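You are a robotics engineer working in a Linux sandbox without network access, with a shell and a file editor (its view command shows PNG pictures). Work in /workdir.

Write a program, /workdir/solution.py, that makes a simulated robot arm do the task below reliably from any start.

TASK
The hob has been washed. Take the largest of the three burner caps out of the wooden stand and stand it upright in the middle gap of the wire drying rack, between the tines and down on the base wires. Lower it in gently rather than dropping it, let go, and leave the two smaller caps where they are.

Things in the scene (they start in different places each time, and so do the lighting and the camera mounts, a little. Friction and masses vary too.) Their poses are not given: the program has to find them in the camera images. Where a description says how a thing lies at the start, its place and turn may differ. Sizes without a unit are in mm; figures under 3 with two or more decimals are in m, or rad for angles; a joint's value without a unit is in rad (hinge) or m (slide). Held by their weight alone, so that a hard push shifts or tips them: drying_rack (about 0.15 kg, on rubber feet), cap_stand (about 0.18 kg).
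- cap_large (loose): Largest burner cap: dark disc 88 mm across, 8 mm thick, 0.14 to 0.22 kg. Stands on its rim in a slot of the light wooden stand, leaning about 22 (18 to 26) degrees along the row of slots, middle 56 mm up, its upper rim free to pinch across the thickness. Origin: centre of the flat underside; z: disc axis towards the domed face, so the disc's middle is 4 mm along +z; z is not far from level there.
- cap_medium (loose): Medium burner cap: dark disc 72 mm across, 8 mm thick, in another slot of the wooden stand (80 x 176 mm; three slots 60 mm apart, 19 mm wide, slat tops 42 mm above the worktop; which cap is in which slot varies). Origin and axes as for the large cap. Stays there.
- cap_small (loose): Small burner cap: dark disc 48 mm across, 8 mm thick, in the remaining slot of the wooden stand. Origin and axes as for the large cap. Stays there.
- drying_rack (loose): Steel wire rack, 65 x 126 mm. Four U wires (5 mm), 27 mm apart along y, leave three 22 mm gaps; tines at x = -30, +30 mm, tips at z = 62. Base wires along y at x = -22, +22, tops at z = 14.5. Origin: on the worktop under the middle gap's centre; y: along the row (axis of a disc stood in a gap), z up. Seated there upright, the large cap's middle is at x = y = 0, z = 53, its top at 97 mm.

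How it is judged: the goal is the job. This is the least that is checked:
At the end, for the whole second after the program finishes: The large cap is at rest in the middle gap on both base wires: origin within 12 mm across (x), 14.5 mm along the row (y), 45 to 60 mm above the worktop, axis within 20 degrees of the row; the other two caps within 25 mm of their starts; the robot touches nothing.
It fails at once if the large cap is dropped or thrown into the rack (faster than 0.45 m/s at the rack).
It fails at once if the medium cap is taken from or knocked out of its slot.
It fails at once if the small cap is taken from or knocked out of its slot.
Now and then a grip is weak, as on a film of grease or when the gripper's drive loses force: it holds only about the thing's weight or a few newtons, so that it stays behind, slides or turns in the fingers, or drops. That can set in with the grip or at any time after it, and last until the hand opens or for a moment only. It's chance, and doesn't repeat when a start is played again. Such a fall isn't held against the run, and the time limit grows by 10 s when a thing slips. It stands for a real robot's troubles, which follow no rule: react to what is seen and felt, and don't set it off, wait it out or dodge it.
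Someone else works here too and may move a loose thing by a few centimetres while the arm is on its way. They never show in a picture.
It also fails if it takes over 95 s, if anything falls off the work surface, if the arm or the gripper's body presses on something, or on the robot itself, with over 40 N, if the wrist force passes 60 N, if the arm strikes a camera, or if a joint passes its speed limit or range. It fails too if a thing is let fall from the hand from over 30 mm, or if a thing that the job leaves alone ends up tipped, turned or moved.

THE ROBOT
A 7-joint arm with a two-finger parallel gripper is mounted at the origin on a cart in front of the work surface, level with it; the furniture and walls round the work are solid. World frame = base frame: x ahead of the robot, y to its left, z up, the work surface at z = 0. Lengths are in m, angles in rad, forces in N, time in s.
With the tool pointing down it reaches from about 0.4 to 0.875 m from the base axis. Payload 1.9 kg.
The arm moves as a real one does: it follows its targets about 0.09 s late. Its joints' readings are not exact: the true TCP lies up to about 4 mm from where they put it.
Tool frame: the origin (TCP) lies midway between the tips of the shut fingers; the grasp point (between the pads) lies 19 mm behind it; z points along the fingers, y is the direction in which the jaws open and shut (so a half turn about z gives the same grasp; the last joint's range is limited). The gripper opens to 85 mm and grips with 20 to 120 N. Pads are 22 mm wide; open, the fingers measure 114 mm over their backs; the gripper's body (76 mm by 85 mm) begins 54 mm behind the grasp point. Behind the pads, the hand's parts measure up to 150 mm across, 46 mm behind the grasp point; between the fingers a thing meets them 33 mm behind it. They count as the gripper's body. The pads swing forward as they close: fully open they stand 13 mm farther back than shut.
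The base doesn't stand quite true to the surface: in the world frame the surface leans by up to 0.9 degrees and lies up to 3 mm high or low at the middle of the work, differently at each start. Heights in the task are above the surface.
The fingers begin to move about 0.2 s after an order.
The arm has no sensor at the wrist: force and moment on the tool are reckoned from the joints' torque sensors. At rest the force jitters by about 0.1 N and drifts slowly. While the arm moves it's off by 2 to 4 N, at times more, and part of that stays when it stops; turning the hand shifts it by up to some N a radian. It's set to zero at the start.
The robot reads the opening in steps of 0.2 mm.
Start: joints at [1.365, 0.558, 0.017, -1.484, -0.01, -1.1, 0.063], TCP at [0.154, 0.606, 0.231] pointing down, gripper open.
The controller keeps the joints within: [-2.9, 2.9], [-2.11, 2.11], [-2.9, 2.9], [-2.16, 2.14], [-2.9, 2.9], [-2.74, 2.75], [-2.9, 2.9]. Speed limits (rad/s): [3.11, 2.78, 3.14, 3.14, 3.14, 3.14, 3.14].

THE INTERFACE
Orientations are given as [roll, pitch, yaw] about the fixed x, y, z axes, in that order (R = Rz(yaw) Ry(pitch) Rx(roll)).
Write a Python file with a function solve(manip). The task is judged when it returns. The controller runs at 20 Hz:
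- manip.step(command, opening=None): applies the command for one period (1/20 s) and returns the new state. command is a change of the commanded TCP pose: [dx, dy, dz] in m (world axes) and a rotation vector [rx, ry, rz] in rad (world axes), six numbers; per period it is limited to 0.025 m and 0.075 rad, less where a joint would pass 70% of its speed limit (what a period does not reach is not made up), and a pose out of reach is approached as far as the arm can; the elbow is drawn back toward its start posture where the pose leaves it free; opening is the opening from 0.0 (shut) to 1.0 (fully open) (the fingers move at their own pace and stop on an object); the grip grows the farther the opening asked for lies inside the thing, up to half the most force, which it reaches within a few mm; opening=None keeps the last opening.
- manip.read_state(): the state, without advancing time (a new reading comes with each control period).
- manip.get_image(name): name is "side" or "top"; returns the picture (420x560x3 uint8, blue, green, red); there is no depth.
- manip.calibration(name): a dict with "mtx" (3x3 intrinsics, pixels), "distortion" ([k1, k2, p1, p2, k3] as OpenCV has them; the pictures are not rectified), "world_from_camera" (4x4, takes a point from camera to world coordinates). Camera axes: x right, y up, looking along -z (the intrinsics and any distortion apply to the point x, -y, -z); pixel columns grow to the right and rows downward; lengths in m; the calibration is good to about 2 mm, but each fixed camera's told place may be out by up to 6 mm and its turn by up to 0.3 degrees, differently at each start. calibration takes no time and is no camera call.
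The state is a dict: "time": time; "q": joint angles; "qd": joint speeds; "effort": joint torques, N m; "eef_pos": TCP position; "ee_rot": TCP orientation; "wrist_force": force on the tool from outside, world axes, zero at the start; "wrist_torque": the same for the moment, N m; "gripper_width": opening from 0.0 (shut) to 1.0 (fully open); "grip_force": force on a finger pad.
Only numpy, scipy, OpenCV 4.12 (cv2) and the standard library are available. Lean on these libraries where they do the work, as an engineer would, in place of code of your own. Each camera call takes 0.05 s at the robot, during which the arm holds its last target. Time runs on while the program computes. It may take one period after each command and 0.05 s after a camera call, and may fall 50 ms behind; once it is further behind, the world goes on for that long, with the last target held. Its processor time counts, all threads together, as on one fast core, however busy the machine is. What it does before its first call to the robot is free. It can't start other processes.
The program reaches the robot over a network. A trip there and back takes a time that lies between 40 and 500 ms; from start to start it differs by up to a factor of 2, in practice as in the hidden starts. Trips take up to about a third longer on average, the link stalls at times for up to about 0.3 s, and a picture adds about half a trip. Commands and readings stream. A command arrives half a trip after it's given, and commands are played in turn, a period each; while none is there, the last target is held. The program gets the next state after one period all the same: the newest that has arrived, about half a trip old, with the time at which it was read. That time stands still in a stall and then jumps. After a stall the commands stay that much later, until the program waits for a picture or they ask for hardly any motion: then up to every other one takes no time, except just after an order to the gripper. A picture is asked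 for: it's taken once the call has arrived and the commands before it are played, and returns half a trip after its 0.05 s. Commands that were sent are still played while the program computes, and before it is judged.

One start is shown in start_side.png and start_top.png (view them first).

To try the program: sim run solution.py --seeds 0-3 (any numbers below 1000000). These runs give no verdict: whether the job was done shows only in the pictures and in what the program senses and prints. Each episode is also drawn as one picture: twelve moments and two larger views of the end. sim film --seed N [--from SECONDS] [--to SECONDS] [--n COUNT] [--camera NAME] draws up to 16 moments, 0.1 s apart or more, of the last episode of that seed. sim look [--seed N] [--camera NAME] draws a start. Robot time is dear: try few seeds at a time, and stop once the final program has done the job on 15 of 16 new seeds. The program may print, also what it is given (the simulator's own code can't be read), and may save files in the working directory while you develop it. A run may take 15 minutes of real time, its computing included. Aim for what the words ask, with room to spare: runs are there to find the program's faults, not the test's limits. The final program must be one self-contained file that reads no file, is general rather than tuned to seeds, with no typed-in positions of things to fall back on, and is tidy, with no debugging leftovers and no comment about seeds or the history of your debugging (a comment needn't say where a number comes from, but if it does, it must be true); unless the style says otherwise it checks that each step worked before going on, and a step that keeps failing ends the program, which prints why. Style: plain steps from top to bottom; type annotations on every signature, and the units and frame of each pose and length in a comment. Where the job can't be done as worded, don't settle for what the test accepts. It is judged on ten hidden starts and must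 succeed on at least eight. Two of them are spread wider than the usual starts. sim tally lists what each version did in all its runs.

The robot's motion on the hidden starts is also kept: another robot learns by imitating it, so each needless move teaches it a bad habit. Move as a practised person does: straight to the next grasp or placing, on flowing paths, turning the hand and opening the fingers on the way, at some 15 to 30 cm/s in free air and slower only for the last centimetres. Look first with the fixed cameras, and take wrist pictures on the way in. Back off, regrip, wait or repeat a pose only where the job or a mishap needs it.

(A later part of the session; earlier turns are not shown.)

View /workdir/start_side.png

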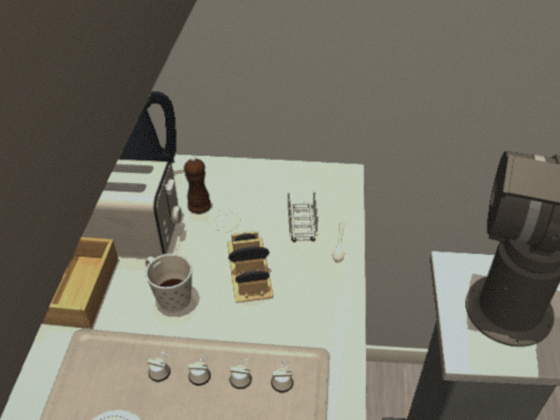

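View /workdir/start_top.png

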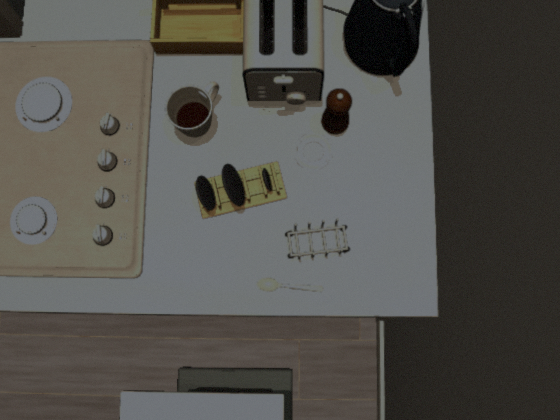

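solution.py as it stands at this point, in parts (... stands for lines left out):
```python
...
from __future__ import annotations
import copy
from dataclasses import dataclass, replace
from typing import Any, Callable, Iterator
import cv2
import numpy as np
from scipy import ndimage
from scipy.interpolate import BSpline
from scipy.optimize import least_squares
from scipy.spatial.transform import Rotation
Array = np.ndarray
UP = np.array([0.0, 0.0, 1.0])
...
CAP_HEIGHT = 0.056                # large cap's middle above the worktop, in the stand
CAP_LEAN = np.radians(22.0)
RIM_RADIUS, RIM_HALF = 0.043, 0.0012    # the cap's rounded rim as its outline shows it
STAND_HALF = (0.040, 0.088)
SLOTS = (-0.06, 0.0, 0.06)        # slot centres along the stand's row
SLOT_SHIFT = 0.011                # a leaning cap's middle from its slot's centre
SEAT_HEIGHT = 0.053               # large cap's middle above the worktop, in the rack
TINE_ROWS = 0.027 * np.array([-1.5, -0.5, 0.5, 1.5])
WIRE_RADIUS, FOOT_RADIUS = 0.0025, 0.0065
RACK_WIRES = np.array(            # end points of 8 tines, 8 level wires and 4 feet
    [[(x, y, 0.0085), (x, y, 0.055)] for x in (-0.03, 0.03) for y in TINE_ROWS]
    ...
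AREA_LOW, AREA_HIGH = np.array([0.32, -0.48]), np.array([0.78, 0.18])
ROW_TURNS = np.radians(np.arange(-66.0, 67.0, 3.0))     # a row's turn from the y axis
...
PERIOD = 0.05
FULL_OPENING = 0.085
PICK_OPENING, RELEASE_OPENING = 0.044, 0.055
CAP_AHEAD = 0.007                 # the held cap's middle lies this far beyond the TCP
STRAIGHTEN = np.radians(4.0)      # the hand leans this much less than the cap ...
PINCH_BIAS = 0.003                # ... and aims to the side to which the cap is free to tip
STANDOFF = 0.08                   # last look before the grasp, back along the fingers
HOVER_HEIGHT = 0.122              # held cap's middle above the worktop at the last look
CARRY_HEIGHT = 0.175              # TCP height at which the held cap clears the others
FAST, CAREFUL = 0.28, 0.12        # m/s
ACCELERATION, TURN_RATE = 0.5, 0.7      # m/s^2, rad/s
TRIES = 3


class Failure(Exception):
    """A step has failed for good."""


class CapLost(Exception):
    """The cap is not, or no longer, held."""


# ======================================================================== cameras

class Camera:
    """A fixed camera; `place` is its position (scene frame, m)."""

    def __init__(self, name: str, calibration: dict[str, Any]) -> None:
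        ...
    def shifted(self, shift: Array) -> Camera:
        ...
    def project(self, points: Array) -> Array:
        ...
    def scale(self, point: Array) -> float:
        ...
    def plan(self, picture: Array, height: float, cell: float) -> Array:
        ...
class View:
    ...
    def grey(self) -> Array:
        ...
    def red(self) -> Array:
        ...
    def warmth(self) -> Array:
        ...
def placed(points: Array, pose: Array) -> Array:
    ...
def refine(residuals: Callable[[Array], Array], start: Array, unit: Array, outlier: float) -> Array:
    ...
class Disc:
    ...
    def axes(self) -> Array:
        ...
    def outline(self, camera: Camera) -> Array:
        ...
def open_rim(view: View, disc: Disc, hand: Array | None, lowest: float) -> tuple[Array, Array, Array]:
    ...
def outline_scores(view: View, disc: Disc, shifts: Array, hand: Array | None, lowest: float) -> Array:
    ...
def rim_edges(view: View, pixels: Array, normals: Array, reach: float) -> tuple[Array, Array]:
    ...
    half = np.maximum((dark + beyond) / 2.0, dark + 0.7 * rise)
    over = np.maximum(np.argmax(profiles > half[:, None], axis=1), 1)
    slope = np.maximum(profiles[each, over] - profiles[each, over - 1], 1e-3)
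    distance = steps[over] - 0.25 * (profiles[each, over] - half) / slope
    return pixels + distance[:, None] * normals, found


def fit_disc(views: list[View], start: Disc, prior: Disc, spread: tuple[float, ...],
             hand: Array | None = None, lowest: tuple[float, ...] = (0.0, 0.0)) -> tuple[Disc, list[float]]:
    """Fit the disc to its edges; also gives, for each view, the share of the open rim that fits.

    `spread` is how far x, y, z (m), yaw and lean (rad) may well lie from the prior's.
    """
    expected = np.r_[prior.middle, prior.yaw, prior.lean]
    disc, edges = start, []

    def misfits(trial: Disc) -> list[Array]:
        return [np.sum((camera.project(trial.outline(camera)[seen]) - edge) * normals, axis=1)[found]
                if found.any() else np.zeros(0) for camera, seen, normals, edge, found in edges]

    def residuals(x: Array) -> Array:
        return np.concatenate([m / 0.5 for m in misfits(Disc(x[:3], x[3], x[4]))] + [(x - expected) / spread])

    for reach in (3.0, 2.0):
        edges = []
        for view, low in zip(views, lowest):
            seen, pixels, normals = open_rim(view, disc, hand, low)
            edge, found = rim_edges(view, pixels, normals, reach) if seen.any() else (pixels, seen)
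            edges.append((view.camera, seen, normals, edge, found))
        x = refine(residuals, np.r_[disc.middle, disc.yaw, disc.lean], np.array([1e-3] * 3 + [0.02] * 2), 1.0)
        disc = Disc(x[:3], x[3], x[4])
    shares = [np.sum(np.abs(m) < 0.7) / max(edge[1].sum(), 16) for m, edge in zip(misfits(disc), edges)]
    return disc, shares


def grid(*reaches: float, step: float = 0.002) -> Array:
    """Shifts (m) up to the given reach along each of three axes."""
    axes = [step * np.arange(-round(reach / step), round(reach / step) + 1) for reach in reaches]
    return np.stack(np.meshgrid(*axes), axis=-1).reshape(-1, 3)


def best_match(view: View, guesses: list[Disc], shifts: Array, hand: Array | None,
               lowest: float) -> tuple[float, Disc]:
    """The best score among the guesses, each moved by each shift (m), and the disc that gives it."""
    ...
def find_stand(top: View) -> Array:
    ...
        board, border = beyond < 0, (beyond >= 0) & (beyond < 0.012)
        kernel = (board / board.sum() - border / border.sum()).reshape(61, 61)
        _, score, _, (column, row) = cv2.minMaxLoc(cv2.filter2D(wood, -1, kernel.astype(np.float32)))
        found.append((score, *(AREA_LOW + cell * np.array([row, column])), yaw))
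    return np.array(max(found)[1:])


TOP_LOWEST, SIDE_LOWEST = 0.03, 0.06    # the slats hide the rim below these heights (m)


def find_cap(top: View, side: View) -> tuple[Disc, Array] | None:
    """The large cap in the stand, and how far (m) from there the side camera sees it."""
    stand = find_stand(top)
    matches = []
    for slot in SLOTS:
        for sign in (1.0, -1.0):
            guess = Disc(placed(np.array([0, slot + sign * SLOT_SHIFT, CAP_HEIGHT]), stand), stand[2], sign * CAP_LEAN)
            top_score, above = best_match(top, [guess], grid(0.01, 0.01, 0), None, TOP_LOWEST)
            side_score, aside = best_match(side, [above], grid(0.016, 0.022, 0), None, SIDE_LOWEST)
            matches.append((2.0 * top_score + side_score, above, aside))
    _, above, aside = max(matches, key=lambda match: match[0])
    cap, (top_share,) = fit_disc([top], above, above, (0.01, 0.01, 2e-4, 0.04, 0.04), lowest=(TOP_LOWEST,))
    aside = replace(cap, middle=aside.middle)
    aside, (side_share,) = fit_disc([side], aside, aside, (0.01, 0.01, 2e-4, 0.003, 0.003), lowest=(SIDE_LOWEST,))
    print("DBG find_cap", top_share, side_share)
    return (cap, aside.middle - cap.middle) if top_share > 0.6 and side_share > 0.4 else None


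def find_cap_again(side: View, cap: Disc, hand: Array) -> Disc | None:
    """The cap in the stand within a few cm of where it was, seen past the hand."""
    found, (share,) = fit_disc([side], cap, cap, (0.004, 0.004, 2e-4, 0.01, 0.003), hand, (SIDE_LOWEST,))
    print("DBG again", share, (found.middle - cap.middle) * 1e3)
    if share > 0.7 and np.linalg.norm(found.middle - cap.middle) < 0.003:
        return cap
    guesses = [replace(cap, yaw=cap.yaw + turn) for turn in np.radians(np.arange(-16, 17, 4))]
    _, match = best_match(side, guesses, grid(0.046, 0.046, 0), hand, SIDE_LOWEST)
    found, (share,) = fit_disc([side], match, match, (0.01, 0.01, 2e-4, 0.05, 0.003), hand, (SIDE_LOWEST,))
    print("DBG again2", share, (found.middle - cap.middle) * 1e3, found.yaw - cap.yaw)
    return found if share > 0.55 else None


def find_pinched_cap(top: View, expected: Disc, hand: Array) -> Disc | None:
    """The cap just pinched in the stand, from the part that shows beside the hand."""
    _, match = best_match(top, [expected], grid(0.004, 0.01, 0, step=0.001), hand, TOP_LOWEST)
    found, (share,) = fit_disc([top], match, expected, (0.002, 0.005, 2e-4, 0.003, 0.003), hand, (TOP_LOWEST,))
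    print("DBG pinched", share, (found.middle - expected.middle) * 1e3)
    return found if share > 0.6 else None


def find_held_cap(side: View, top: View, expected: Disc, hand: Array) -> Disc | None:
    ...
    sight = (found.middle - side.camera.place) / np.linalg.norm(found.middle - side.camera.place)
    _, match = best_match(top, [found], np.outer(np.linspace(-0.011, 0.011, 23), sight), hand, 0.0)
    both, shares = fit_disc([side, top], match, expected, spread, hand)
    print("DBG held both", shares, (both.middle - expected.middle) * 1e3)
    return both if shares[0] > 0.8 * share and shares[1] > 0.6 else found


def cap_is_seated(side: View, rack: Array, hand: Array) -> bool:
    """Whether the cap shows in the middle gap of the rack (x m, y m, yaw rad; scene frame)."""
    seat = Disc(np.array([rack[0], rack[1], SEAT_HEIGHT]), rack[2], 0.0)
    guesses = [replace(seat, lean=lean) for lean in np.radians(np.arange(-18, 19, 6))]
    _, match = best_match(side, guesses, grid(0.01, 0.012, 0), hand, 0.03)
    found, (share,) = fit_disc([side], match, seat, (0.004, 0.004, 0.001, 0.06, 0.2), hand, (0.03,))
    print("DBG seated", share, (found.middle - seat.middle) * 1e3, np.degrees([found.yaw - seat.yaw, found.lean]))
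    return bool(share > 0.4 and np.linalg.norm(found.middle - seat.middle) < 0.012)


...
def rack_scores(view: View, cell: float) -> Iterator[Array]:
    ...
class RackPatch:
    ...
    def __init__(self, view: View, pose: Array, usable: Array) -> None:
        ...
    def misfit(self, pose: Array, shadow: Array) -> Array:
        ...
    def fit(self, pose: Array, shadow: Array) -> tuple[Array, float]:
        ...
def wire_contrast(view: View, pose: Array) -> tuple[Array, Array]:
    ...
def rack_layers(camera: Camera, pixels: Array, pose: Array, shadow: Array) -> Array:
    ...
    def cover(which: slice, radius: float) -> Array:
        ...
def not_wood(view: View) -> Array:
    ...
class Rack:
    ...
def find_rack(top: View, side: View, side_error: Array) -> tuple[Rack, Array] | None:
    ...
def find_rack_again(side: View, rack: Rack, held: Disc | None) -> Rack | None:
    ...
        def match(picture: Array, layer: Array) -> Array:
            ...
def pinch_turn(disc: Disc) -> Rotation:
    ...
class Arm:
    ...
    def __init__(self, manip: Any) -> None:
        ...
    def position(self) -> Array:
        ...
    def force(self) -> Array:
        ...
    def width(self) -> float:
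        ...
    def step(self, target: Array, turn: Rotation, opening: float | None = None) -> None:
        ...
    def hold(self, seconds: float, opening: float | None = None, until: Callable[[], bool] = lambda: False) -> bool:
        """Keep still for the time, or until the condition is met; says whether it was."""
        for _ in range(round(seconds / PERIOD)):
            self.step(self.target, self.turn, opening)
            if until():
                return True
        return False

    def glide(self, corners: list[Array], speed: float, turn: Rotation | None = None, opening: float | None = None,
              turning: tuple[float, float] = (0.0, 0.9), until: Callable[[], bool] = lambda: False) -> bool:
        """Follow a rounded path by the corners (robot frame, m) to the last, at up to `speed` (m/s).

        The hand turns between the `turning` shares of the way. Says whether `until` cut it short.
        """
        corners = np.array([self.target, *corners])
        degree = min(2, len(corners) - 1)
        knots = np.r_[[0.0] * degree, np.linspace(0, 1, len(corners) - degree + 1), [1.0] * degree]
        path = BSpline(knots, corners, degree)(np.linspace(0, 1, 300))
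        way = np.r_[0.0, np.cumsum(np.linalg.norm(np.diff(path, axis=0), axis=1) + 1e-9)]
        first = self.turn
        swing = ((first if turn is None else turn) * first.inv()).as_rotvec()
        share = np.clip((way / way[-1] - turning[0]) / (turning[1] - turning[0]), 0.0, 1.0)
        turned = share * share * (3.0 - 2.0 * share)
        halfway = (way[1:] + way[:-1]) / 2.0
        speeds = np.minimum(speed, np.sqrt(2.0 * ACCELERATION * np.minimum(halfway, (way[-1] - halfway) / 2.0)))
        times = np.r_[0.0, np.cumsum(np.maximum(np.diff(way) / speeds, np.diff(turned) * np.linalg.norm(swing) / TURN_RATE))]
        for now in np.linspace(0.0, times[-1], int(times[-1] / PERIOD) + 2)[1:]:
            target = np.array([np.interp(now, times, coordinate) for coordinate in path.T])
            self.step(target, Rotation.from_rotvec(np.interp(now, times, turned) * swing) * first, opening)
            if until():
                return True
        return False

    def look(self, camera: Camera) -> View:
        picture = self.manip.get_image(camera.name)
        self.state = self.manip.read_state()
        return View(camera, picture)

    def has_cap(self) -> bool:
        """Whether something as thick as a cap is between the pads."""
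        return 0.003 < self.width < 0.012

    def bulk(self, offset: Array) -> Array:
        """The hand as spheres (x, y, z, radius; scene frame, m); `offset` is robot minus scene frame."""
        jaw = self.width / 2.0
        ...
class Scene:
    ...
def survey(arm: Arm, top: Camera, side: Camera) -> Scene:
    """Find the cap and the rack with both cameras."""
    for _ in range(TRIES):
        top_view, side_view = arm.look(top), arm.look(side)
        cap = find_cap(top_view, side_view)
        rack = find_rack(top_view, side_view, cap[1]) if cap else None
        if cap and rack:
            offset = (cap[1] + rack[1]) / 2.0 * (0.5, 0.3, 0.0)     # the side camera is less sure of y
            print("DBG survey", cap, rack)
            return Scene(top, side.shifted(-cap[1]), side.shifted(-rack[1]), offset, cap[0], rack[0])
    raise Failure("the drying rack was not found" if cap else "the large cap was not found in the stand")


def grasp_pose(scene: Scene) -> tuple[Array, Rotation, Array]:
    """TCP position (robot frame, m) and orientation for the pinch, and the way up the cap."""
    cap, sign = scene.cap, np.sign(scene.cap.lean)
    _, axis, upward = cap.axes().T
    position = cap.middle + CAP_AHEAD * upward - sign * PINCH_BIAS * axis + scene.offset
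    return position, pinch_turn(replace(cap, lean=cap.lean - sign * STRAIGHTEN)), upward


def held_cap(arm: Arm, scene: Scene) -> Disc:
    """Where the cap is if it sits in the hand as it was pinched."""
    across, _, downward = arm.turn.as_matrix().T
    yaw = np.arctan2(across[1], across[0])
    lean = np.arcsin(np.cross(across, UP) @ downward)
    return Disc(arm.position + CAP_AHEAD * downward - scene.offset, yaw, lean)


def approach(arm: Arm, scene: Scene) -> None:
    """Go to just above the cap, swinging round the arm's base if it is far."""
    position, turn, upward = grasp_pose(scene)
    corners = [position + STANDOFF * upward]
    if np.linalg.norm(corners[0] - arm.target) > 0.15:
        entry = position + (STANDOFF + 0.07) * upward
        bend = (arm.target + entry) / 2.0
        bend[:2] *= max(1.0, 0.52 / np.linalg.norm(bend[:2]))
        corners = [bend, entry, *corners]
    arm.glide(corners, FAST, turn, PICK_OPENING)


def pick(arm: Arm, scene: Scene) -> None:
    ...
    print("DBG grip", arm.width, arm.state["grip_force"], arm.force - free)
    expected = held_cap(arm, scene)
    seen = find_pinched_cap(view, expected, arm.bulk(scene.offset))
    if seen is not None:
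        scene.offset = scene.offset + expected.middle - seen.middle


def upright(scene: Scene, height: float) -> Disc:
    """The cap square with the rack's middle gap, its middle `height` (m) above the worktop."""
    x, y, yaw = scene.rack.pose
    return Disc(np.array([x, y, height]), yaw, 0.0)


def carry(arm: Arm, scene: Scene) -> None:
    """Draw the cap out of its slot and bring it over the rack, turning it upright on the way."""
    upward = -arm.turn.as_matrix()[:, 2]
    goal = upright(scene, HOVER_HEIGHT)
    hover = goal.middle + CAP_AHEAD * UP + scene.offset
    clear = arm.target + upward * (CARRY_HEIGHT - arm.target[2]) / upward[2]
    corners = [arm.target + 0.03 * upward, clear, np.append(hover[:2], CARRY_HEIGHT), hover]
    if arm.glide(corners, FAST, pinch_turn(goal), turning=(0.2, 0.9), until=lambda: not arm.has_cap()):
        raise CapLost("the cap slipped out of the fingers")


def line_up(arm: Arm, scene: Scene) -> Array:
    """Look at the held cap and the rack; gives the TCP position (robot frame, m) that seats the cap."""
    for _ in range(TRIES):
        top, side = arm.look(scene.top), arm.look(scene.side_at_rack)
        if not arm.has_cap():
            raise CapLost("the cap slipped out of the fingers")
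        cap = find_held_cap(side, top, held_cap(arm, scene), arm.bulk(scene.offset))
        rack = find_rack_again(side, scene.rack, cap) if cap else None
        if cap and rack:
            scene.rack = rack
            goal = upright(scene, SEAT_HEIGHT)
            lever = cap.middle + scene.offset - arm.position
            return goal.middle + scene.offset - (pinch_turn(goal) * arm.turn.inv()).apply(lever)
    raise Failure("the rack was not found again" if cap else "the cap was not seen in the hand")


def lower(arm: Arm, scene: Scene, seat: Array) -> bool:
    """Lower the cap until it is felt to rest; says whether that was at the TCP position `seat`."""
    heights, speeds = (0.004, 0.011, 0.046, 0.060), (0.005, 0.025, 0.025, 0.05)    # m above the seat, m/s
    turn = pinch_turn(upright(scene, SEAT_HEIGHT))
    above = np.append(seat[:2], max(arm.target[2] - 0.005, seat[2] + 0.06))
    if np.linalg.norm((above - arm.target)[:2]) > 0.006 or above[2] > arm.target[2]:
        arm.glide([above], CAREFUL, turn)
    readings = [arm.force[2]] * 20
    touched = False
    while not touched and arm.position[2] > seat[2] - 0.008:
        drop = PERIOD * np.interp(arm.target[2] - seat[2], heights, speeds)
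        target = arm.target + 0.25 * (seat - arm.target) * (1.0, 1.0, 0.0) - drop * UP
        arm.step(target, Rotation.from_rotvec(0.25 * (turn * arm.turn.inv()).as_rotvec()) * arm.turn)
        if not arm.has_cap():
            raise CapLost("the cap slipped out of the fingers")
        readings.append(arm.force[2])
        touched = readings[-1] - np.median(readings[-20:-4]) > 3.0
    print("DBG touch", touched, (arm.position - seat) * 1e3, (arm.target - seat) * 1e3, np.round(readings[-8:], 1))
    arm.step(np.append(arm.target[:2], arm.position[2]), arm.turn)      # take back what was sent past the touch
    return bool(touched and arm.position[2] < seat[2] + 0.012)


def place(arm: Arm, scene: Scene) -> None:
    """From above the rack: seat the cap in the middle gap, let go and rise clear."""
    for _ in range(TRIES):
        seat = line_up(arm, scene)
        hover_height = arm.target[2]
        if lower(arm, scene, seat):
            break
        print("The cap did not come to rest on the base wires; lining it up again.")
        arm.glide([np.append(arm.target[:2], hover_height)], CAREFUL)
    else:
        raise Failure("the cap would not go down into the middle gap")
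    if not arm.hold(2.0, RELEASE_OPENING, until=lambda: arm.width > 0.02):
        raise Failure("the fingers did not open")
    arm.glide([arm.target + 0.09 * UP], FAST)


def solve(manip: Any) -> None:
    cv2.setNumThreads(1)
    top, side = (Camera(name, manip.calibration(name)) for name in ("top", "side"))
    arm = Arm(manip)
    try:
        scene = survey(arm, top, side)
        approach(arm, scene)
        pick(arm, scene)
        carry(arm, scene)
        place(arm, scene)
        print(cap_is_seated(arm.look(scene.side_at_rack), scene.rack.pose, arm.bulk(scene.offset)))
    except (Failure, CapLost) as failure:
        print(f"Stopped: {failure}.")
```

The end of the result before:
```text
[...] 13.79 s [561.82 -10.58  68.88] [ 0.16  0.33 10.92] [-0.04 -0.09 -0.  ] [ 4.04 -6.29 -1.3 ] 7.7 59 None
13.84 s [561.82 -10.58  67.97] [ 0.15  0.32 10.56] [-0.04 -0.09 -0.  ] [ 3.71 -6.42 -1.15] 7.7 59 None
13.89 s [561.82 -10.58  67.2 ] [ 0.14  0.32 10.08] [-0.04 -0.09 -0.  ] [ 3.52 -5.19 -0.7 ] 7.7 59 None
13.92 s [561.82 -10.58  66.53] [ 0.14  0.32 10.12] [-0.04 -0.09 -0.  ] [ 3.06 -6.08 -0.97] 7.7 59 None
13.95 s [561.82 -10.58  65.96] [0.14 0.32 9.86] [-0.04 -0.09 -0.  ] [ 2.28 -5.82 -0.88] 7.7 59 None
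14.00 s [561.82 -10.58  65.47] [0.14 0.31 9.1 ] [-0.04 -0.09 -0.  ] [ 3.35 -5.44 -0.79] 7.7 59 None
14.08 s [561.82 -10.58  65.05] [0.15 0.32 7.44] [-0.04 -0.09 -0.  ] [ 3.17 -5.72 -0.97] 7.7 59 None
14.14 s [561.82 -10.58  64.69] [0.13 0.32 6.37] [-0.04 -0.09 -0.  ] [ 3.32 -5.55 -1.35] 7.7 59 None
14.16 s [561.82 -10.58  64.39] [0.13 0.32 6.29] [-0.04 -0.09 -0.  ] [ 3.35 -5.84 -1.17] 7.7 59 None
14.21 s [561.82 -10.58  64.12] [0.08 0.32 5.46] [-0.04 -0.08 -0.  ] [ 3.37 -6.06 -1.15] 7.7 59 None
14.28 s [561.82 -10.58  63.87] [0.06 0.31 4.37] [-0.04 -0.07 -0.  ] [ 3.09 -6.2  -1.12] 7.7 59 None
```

```bash
cd /workdir; python3 - <<'E'
s=open('solution.py').read()
def sub(a,b):
    global s
    assert s.count(a)==1,a
    s=s.replace(a,b)
def between(a,b,new):
    global s
    i=s.index(a); j=s.index(b,i) if b else len(s); s=s[:i]+new+s[j:]

between("def fit_disc(","def grid(",'''def fit_disc(views: list[View], start: Disc, prior: Disc, spread: tuple[float, ...],
             hand: Array | None = None, lowest: float = 0.0) -> tuple[Disc, list[float]]:
    """Fit the disc to its edges; also gives, for each view, the share of the open rim that fits.

    `spread` is how far x, y, z (m), yaw and lean (rad) may well lie from the prior's. Blur swells
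    or shrinks the outline a little, so each view gets an allowance for that (pixels).
    """
    expected = np.r_[prior.middle, prior.yaw, prior.lean, np.zeros(len(views))]
    spreads = np.r_[spread, np.full(len(views), 0.3)]
    units = np.r_[0.001, 0.001, 0.001, 0.02, 0.02, np.full(len(views), 0.5)]

    def misfits(x: Array) -> list[Array]:
        trial = Disc(x[:3], x[3], x[4])
        return [np.sum((view.camera.project(trial.outline(view.camera))[seen] - edge) * normals, axis=1)[found] + swell
                for view, (seen, normals, edge, found), swell in zip(views, edges, x[5:])]

    def residuals(x: Array) -> Array:
        return np.concatenate([misfit / 0.7 for misfit in misfits(x)] + [(x - expected) / spreads])

    x = np.r_[start.middle, start.yaw, start.lean, np.zeros(len(views))]
    for reach in (3.0, 2.0):
        edges = []
        for view in views:
            seen, pixels, normals = open_rim(view, Disc(x[:3], x[3], x[4]), hand, lowest)
            edge, found = rim_edges(view, pixels, normals, reach) if seen.any() else (pixels, np.zeros(0, bool))
            edges.append((seen, normals, edge, found))
        x = refine(residuals, x, units, 0.7)
    shares = [float(np.sum(np.abs(misfit) < 0.7) / max(edge[0].sum(), 14)) for misfit, edge in zip(misfits(x), edges)]
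    return Disc(x[:3], x[3], x[4]), shares


''')
s=s.replace("lowest=(TOP_LOWEST,)","lowest=TOP_LOWEST").replace("lowest=(SIDE_LOWEST,)","lowest=SIDE_LOWEST").replace("(TOP_LOWEST,)","TOP_LOWEST").replace("(SIDE_LOWEST,)","SIDE_LOWEST")
sub('''    guesses = [replace(cap, yaw=cap.yaw + turn) for turn in np.radians(np.arange(-16, 17, 4))]
''','''    guesses = [replace(cap, yaw=cap.yaw + turn, lean=lean)
               for turn in np.radians(np.arange(-15, 16, 5)) for lean in (cap.lean, -cap.lean)]
''')
between("def cap_is_seated(","# =====",'''def find_cap_in_rack(side: View, rack: Array, hand: Array) -> Disc | None:
    """The cap standing in any gap of the rack (x m, y m, yaw rad; scene frame)."""
    seat = Disc(np.array([rack[0], rack[1], SEAT_HEIGHT]), rack[2], 0.0)
    guesses = [replace(seat, lean=lean) for lean in np.radians(np.arange(-18, 19, 6))]
    _, match = best_match(side, guesses, grid(0.01, 0.036, 0) @ seat.axes().T, hand, TOP_LOWEST)
    found, (share,) = fit_disc([side], match, match, (0.004, 0.004, 2e-4, 0.06, 0.1), hand, TOP_LOWEST)
    print("DBG seated", share, seat.axes().T @ (found.middle - seat.middle) * 1e3, np.degrees([found.yaw - seat.yaw, found.lean]))
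    return found if share > 0.5 else None


''')
between("    def glide(","    def look(",'''    def glide(self, corners: list[Array], speed: float, turn: Rotation | None = None, opening: float | None = None,
              turning: tuple[float, float] = (0.0, 0.9), until: Callable[[], bool] = lambda: False) -> bool:
        """Follow a rounded path by the corners (robot frame, m) to the last, at up to `speed` (m/s).

        The hand turns between the `turning` shares of the way. Says whether `until` cut it short.
        """
        points = np.array([self.target, *corners])
        degree = min(2, len(corners))
        knots = np.r_[[0.0] * degree, np.linspace(0, 1, len(points) - degree + 1), [1.0] * degree]
        path = BSpline(knots, points, degree)(np.linspace(0, 1, 300))
        way = np.r_[0.0, np.cumsum(np.linalg.norm(np.diff(path, axis=0), axis=1) + 1e-9)]

        first = self.turn
        swing = ((first if turn is None else turn) * first.inv()).as_rotvec()
        share = np.clip((way / way[-1] - turning[0]) / (turning[1] - turning[0]), 0.0, 1.0)
        turned = share * share * (3.0 - 2.0 * share)

        halfway = (way[1:] + way[:-1]) / 2.0
        room = np.minimum(ACCELERATION * halfway, BRAKING * (way[-1] - halfway))
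        spans = np.maximum(np.diff(way) / np.minimum(speed, np.sqrt(2.0 * room)),
                           np.diff(turned) * np.linalg.norm(swing) / TURN_RATE)
        times = np.r_[0.0, np.cumsum(spans)]
        progress = np.interp(np.arange(-1, times[-1] / PERIOD + 3) * PERIOD, times, way)
        for along in ndimage.uniform_filter1d(progress, 5, mode="nearest"):     # no jerks
            target = np.array([np.interp(along, way, coordinate) for coordinate in path.T])
            self.step(target, Rotation.from_rotvec(np.interp(along, way, turned) * swing) * first, opening)
            if until():
                return True
        return False

''')
sub("ACCELERATION, TURN_RATE = 0.5, 0.7      # m/s^2, rad/s","ACCELERATION, BRAKING = 0.5, 0.3        # m/s^2\nTURN_RATE = 0.7                   # rad/s\nSETTLING = 0.2                    # s for the arm to come to rest before a measuring picture")
sub('''        return 0.003 < self.width < 0.012
''','''        return 0.003 < self.width < 0.012

    def grips_firmly(self) -> bool:
        return self.has_cap() and self.state["grip_force"] > 30.0
''')
between("def grasp_pose(","def held_cap(",'''def grasp_pose(scene: Scene) -> tuple[Array, Rotation, Array]:
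    """TCP position (robot frame, m) and orientation for the pinch, and the way up the cap."""
    cap = scene.cap
    leaning = np.clip(cap.lean / np.radians(15.0), -1.0, 1.0)
    _, axis, upward = cap.axes().T
    position = cap.middle + CAP_AHEAD * upward - leaning * PINCH_BIAS * axis + scene.offset
    return position, pinch_turn(replace(cap, lean=cap.lean - leaning * STRAIGHTEN)), upward


''')
between("def approach(","def upright(",'''def round_the_base(start: Array, end: Array) -> Array:
    """A corner (robot frame, m) that keeps a long move within the arm's comfortable reach."""
    corner = (start + end) / 2.0
    corner[:2] *= max(1.0, 0.52 / np.linalg.norm(corner[:2]))
    return corner


def approach(arm: Arm, scene: Scene) -> None:
    """Go to just above the cap, turning the hand and setting the fingers on the way."""
    position, turn, upward = grasp_pose(scene)
    corners = [position + STANDOFF * upward]
    if np.linalg.norm(corners[0] - arm.target) > 0.3:
        entry = position + (STANDOFF + 0.07) * upward
        corners = [round_the_base(arm.target, entry), entry, *corners]
    arm.glide(corners, FAST, turn, PICK_OPENING)


def reach_down(arm: Arm, scene: Scene) -> None:
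    """Check that the cap is still there, follow it if it has been moved, and put the fingers round it."""
    for _ in range(TRIES):
        cap = find_cap_again(arm.look(scene.side_at_stand), scene.cap, arm.bulk(scene.offset))
        if cap is None:
            raise CapGone("the cap is not where it stood")
        moved = np.linalg.norm(cap.middle - scene.cap.middle) > 0.008
        scene.cap = cap
        if not moved:
            break
        approach(arm, scene)
    position, turn, upward = grasp_pose(scene)
    free = arm.force
    if arm.glide([position + (STANDOFF - 0.02) * upward, position + 0.04 * upward, position], CAREFUL, turn,
                 turning=(0.0, 0.5), until=lambda: np.linalg.norm(arm.force - free) > 10.0):
        arm.step(arm.position, arm.turn)
        raise NoHold("the fingers met something on the way to the cap")


def pinch(arm: Arm, scene: Scene) -> None:
    """Close on the cap. Seen between the pads, it shows the offset between the robot and the scene."""
    for _ in range(TRIES):
        arm.hold(0.5, opening=0.0)
        view = arm.look(scene.top)
        if arm.grips_firmly() or arm.hold(0.5, until=arm.grips_firmly):
            break
        if not arm.has_cap():
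            raise NoHold("the fingers missed the cap")
        print("The grip is weak; gripping again.")
        arm.hold(1.5, PICK_OPENING, until=lambda: arm.width > 0.02)
    else:
        raise Failure("the gripper gets no firm hold")
    print("DBG grip", arm.width, arm.state["grip_force"], arm.force)
    expected = held_cap(arm, scene)
    seen = find_pinched_cap(view, expected, arm.bulk(scene.offset))
    if seen is not None:
        scene.offset = scene.offset + expected.middle - seen.middle


''')
between("def carry(",None,'''def carry(arm: Arm, scene: Scene) -> None:
    """Draw the cap out of its slot and bring it over the rack, turning it upright on the way."""
    upward = -arm.turn.as_matrix()[:, 2]
    goal = upright(scene, HOVER_HEIGHT)
    hover = goal.middle + CAP_AHEAD * UP + scene.offset
    clear = arm.target + upward * (CARRY_HEIGHT - arm.target[2]) / upward[2]
    corners = [arm.target + 0.03 * upward, clear, np.append(hover[:2], CARRY_HEIGHT), hover]
    if arm.glide(corners, FAST, pinch_turn(goal), turning=(0.15, 0.95), until=lambda: not arm.has_cap()):
        if np.linalg.norm((arm.position - hover)[:2]) < 0.05:
            raise CapGone("the cap slipped out of the fingers over the rack")
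        raise NoHold("the cap slipped out of the fingers")


def line_up(arm: Arm, scene: Scene) -> Array:
    """Look at the held cap and the rack; gives the TCP position (robot frame, m) that seats the cap."""
    arm.hold(SETTLING)
    for _ in range(TRIES):
        top, earlier = arm.look(scene.top), arm.position
        side = arm.look(scene.side_at_rack)
        if not arm.has_cap():
            raise CapGone("the cap slipped out of the fingers over the rack")
        top.camera = top.camera.shifted(arm.position - earlier)     # as if both were taken at once
        print("DBG drift", (arm.position - earlier) * 1e3)
        cap = find_held_cap(side, top, held_cap(arm, scene), arm.bulk(scene.offset))
        rack = find_rack_again(side, scene.rack, cap) if cap else None
        if cap and rack:
            scene.rack = rack
            goal = upright(scene, SEAT_HEIGHT)
            lever = cap.middle + scene.offset - arm.position
            return goal.middle + scene.offset - (pinch_turn(goal) * arm.turn.inv()).apply(lever)
    raise Failure("the rack was not found again" if cap else "the cap was not seen in the hand")


def lower(arm: Arm, scene: Scene, seat: Array) -> bool:
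    """Lower the cap until it is felt to rest; says whether that was at the TCP position `seat`."""
    heights, speeds = (0.004, 0.011, 0.046, 0.060), (0.004, 0.024, 0.024, 0.05)    # m above the seat, m/s
    turn = pinch_turn(upright(scene, SEAT_HEIGHT))
    above = np.append(seat[:2], max(arm.target[2] - 0.005, seat[2] + 0.06))
    if np.linalg.norm((above - arm.target)[:2]) > 0.006 or above[2] > arm.target[2]:
        arm.glide([above], CAREFUL, turn)
    pushes = [arm.force[2]] * 20
    touched = False
    while not touched and arm.target[2] > seat[2] - 0.012:
        drop = PERIOD * np.interp(arm.target[2] - seat[2], heights, speeds)
        target = arm.target + 0.25 * (seat - arm.target) * (1.0, 1.0, 0.0) - drop * UP
        arm.step(target, Rotation.from_rotvec(0.25 * (turn * arm.turn.inv()).as_rotvec()) * arm.turn)
        if not arm.has_cap():
            raise CapGone("the cap slipped out of the fingers over the rack")
        pushes.append(arm.force[2])
        touched = pushes[-1] - np.median(pushes[-20:-4]) > 3.0
    print("DBG touch", touched, (arm.position - seat) * 1e3, (arm.target - seat) * 1e3, np.round(pushes[-8:], 1))
    arm.step(np.append(arm.target[:2], arm.position[2]), arm.turn)      # take back what was sent past the touch
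    return bool(touched and arm.position[2] < seat[2] + 0.010)


def in_middle_gap(cap: Disc | None, scene: Scene) -> bool:
    return cap is not None and np.linalg.norm(cap.middle - upright(scene, SEAT_HEIGHT).middle) < 0.0135


def seat_cap(arm: Arm, scene: Scene) -> None:
    """From above the rack: bring the cap down on the base wires of the middle gap."""
    hover_height = arm.target[2]
    for _ in range(TRIES):
        if lower(arm, scene, line_up(arm, scene)):
            return
        view = arm.look(scene.side_at_rack)     # a cap that slides in the fingers seats at another height
        if in_middle_gap(find_cap_in_rack(view, scene.rack.pose, arm.bulk(scene.offset)), scene):
            return
        print("The cap did not come to rest on the base wires; lining it up again.")
        arm.glide([np.append(arm.target[:2], hover_height)], CAREFUL)
    raise Failure("the cap would not go down into the middle gap")


def let_go(arm: Arm) -> None:
    """Open the fingers and, if they are down among the things, draw them back."""
    if not arm.hold(2.0, RELEASE_OPENING, until=lambda: arm.width > 0.012):
        raise Failure("the fingers did not open")
    if arm.target[2] < CLEAR_HEIGHT - 0.02:
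        upward = -arm.turn.as_matrix()[:, 2]
        arm.glide([arm.target + upward * (CLEAR_HEIGHT - arm.target[2]) / upward[2]], FAST)


def look_in_rack(arm: Arm, scene: Scene) -> Disc | None:
    """The cap if it stands in the rack, whose pose is brought up to date."""
    view = arm.look(scene.side_at_rack)
    cap = find_cap_in_rack(view, scene.rack.pose, arm.bulk(scene.offset))
    scene.rack = find_rack_again(view, scene.rack, cap) or scene.rack
    return cap


def move_cap(arm: Arm, top: Camera, side: Camera) -> None:
    """The whole job, begun again from wherever the cap is if it gets away."""
    home, home_turn = arm.target, arm.turn
    scene = survey(arm, top, side)
    for _ in range(TRIES + 1):
        try:
            approach(arm, scene)
            reach_down(arm, scene)
            pinch(arm, scene)
            carry(arm, scene)
            seat_cap(arm, scene)
        except NoHold as mishap:
            print(f"Going back for the cap: {mishap}.")
            let_go(arm)
            continue
        except CapGone as mishap:
            print(f"Looking for the cap: {mishap}.")
        let_go(arm)
        cap = look_in_rack(arm, scene)
        if in_middle_gap(cap, scene):
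            return
        if cap is not None:
            print("The cap stands in the wrong gap.")
            scene.cap, scene.side_at_stand = cap, scene.side_at_rack
            continue
        lifted = np.append(arm.target[:2], home[2])
        arm.glide([lifted, round_the_base(lifted, home), home], FAST, home_turn)    # out of the cameras' way
        if in_middle_gap(look_in_rack(arm, scene), scene):
            return
        scene = survey(arm, top, side)
    raise Failure("the cap kept getting away")


def solve(manip: Any) -> None:
    cv2.setNumThreads(1)
    top, side = (Camera(name, manip.calibration(name)) for name in ("top", "side"))
    try:
        move_cap(Arm(manip), top, side)
        print("The large cap stands in the rack's middle gap.")
    except Failure as failure:
        print(f"Stopped: {failure}.")
''')
sub('''class CapLost(Exception):
    """The cap is not, or no longer, held."""
''','''class NoHold(Exception):
    """The cap is not in the hand and has probably stayed where it stood."""


class CapGone(Exception):
    """The cap is neither in the hand nor where it stood."""
''')
sub("FAST, CAREFUL","CLEAR_HEIGHT = 0.15               # TCP height at which the empty hand clears everything\nFAST, CAREFUL") if s.count("FAST, CAREFUL")==1 else None
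open('solution.py','w').write(s)
E
cat >> wrap.txt <<'E'
    st=[r for n,a,r in log if n in('step','read_state')]
    F=np.array([r['wrist_force'] for r in st]); k=np.linalg.norm(F,axis=1).argmax(); print('peak',F[k],st[k]['time'],'min grip',min([r['grip_force'] for a,r in zip(st,st[3:]) if a['grip_force']>50 and r['gripper_width']<.1] or [0]))
E
cat solution.py wrap.txt > dev.py; sim run dev.py --seeds 6-13 | grep -v -e 'DBG survey' -e 'DBG rack \[' -e find_cap -e drawn
```

```text
seed 6: ran (20.62 s, 0.87 s of it while the program computed)
  peaks (forces smoothed over 0.04 s; joint_speed as a share of its limit): {'wrist_N': 23.42, 'joint_speed': 0.18}
  printed:
    DBG again 1.0 [ 0.262 -1.2    0.003]
    DBG grip 0.007671896955503512 59.12827491760254 [ 0.873 -3.553 -0.516]
    DBG pinched 1.0 [ 0.069 -2.47   0.001]
    DBG drift [-0.018  0.002 -0.012]
    DBG held side 1.0 [-1.003 -0.126 -0.239]
    DBG held both [1.0, 0.8518518518518519] [-0.963  0.214  0.211]
    DBG rack again 0.7421715984335437 [ 0.072 -0.592  0.041]
    DBG touch True [ 0.134 -0.004  0.774] [-0.     0.    -2.595] [-0.8 -0.8 -0.6 -0.4 -0.4 -0.3 -0.4  3.1]
    DBG seated 0.9387755102040817 [-0.129 -5.196 -0.003] [-0.813  5.002]
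    DBG rack again 0.6123788735989129 [ 0.11  -0.529  0.265]
    The large cap stands in the rack's middle gap.
    KEY 0.24870
    peak [-3.842 -2.239 23.782] 16.95 min grip 59.10065710544586
seed 7: ran (22.89 s, 1.02 s of it while the program computed)
  peaks (forces smoothed over 0.04 s; joint_speed as a share of its limit): {'wrist_N': 21.82, 'joint_speed': 0.36}
  printed:
    DBG again 1.0 [ 0.355 -0.138  0.001]
    The grip is weak; gripping again.
    DBG grip 0.007671896955503512 59.34323251247406 [-1.566 -1.148  0.792]
    DBG pinched 1.0 [-0.123 -0.273  0.   ]
    DBG drift [-0.369  0.171 -0.188]
    DBG held side 1.0 [-1.252 -0.238  3.053]
    DBG held both [1.0, 0.8947368421052632] [-1.17  -1.978  1.783]
    DBG rack again 0.7106309957056849 [0.081 1.258 0.356]
    DBG touch True [0.019 0.344 0.729] [-0.    -0.    -2.076] [-0.7 -1.  -1.1 -1.  -1.1 -0.5  1.   2.7]
    DBG seated 0.9591836734693877 [-0.361 -0.634  0.   ] [-0.259 -0.227]
    DBG rack again 0.39255252703390664 [-1.4    0.029 -1.722]
    The large cap stands in the rack's middle gap.
    KEY 0.24139
    peak [-3.515  0.224 21.889] 19.3417 min grip 58.82973790168762
seed 8: ran (20.63 s, 1.13 s of it while the program computed)
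  peaks (forces smoothed over 0.04 s; joint_speed as a share of its limit): {'wrist_N': 20.11, 'joint_speed': 0.19}; upsets: ['drying_rack was moved 16 mm at 10.7 s']
  printed:
    DBG again 1.0 [ 0.041 -0.308  0.002]
    DBG grip 0.007671896955503512 59.702889919281006 [-0.424  6.646 -1.677]
    DBG pinched 1.0 [-0.765 -7.583 -0.001]
    DBG drift [-0.062 -0.168 -0.093]
    DBG held side 1.0 [ 0.125 -0.152  1.296]
    DBG held both [1.0, 0.5833333333333334] [0.171 0.357 1.796]
    DBG rack again 0.4687979685421947 [ 9.298 13.367 -0.192]
    DBG touch True [0.088 0.255 4.472] [ 0.    -0.     1.685] [-1.8 -1.7 -1.6 -1.3 -1.5 -1.5  0.   2.8]
    DBG seated 0.9591836734693877 [0.012 0.302 0.001] [-0.474 -0.294]
    DBG rack again 0.56391104737608 [ 0.111 -0.313  0.118]
    The large cap stands in the rack's middle gap.
    KEY 0.23218
    peak [-5.561  5.716 20.174] 16.8917 min grip 15.925984382629395
seed 9: ran (20.35 s, 1.07 s of it while the program computed)
  peaks (forces smoothed over 0.04 s; joint_speed as a share of its limit): {'wrist_N': 15.94, 'joint_speed': 0.34}; upsets: ['drying_rack was moved 22 mm at 9.8 s']
  printed:
    DBG again 0.9285714285714286 [-0.911  0.529 -0.002]
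    DBG grip 0.0074847775175644025 60.181320905685425 [-0.616 -0.016  6.208]
    DBG pinched 1.0 [0.429 0.141 0.001]
    DBG drift [-1.849  0.874 -1.312]
    DBG held side 1.0 [-2.812  0.213 -3.939]
    DBG held both [1.0, 1.0] [-2.975  1.75  -2.752]
    DBG rack again 0.6765814782199467 [-19.178 -11.547   0.754]
    DBG touch True [0.628 0.218 1.145] [ 0.     0.    -2.033] [-1.6 -1.8 -1.8 -1.4  0.   0.6  1.1  2.3]
    DBG seated 0.9591836734693877 [ 0.769 -2.513 -0.006] [1.273 1.91 ]
    DBG rack again 0.7773408408459472 [ 0.262 -0.582 -0.403]
    The large cap stands in the rack's middle gap.
    KEY 0.23763
    peak [-2.548  0.736 15.696] 16.85 min grip 28.07699739933014
seed 10: ran (21.69 s, 1.04 s of it while the program computed)
  peaks (forces smoothed over 0.04 s; joint_speed as a share of its limit): {'wrist_N': 34.26, 'joint_speed': 0.25}
  printed:
    DBG again 1.0 [-0.514 -1.147  0.003]
    DBG grip 0.007671896955503512 58.56857120990753 [-0.738  0.58  -1.68 ]
    DBG pinched 1.0 [-0.228 -0.67  -0.   ]
    DBG drift [ 0.026 -0.14   0.569]
    DBG held side 0.9074074074074074 [-0.773  0.534 -4.044]
    DBG held both [0.9074074074074074, 1.0] [-1.15   2.92  -1.707]
    DBG rack again 0.668547201045155 [ 0.033 -0.506  0.169]
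    DBG touch True [0.442 0.212 0.337] [-0.     0.    -2.753] [-0.6 -0.9 -0.9 -0.9 -1.1  0.1  0.7  2.3]
    DBG seated 0.9591836734693877 [ 0.333 -1.357 -0.001] [-0.277  1.001]
    DBG rack again 0.5664146432206161 [ 0.112 -0.725  0.432]
    The large cap stands in the rack's middle gap.
    KEY 0.25287
    peak [-5.463  4.175 34.386] 18.05 min grip 58.523876667022705
seed 11: ran (23.21 s, 0.79 s of it while the program computed)
  peaks (forces smoothed over 0.04 s; joint_speed as a share of its limit): {'wrist_N': 31.16, 'joint_speed': 0.19}
  printed:
    DBG again 1.0 [-0.723  0.078  0.   ]
    DBG grip 0.0074847775175644025 59.01062786579132 [-0.952  3.037 -0.219]
    DBG pinched 1.0 [ 0.289 -2.874  0.001]
    DBG drift [-0.368 -2.872  0.007]
    DBG held side 1.0 [-0.524  0.232 -0.61 ]
    DBG held both [1.0, 1.0] [-0.389  0.534 -0.029]
    DBG rack again 0.5671877535795289 [0.044 0.242 0.301]
    DBG touch True [0.247 0.356 0.282] [-0.     0.    -3.614] [-1.7 -1.7 -1.5 -1.5 -1.6 -1.6 -0.5  1.5]
    DBG seated 0.8979591836734694 [-0.136 -1.519  0.   ] [0.119 2.987]
    DBG rack again 0.5743647666282325 [0.719 0.087 0.807]
    The large cap stands in the rack's middle gap.
    KEY 0.21921
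    peak [-6.763  4.401 31.877] 19.1583 min grip 58.93799901008606
seed 12: ran (21.93 s, 1.06 s of it while the program computed)
  peaks (forces smoothed over 0.04 s; joint_speed as a share of its limit): {'wrist_N': 27.9, 'joint_speed': 0.35}
  printed:
    DBG again 1.0 [ 0.014 -0.054  0.   ]
    DBG grip 0.0074847775175644025 58.902747631073 [-0.526  3.508  4.152]
    DBG pinched 1.0 [0.48  0.693 0.001]
    DBG drift [-0.99  -0.147 -0.361]
    DBG held side 1.0 [-0.949  0.131 -1.971]
    DBG held both [1.0, 0.4] [-0.588 -2.19  -3.735]
    DBG rack again 0.7721479051132818 [ 0.077 -0.17   0.376]
    DBG touch True [0.029 0.285 2.454] [-0.     0.    -1.172] [ 0.1  0.4 -0.2 -0.  -0.4  0.2  1.7  3.5]
    DBG seated 0.8979591836734694 [-0.159 -4.641  0.   ] [-0.998  6.14 ]
    DBG rack again 0.6549545807217414 [-0.148 -0.002 -0.216]
    The large cap stands in the rack's middle gap.
    KEY 0.21714
    peak [-8.069  6.414 27.003] 18.0583 min grip 58.299078941345215
seed 13: ran (22.77 s, 0.82 s of it while the program computed)
  peaks (forces smoothed over 0.04 s; joint_speed as a share of its limit): {'wrist_N': 26.3, 'joint_speed': 0.35}; upsets: ['drying_rack was moved 32 mm at 10.8 s']
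  printed:
    DBG again 1.0 [ 0.072 -0.202  0.001]
    DBG grip 0.007671896955503512 59.31466341018677 [ 4.602  3.357 -2.102]
    DBG pinched 1.0 [-0.391 -0.325 -0.   ]
    DBG drift [-0.627  0.357 -0.358]
    DBG held side 1.0 [-0.402 -0.263  2.085]
    DBG held both [1.0, 0.55] [-0.13  -3.081  0.148]
    DBG rack again 0.7458734906450133 [-17.458 -27.325   0.895]
    DBG touch True [ 0.196 -0.188  1.888] [ 0.     0.    -1.648] [-0.4 -0.1  0.2  0.1  0.8  0.8  0.8  3.2]
    DBG seated 0.9387755102040817 [ 0.691 -6.605 -0.008] [-0.494  4.125]
    DBG rack again 0.7167327501444414 [ 0.441 -0.691  0.164]
    The large cap stands in the rack's middle gap.
    KEY 0.26175
    peak [ 1.838  5.649 27.418] 18.8 min grip 59.240734577178955
8 run
```

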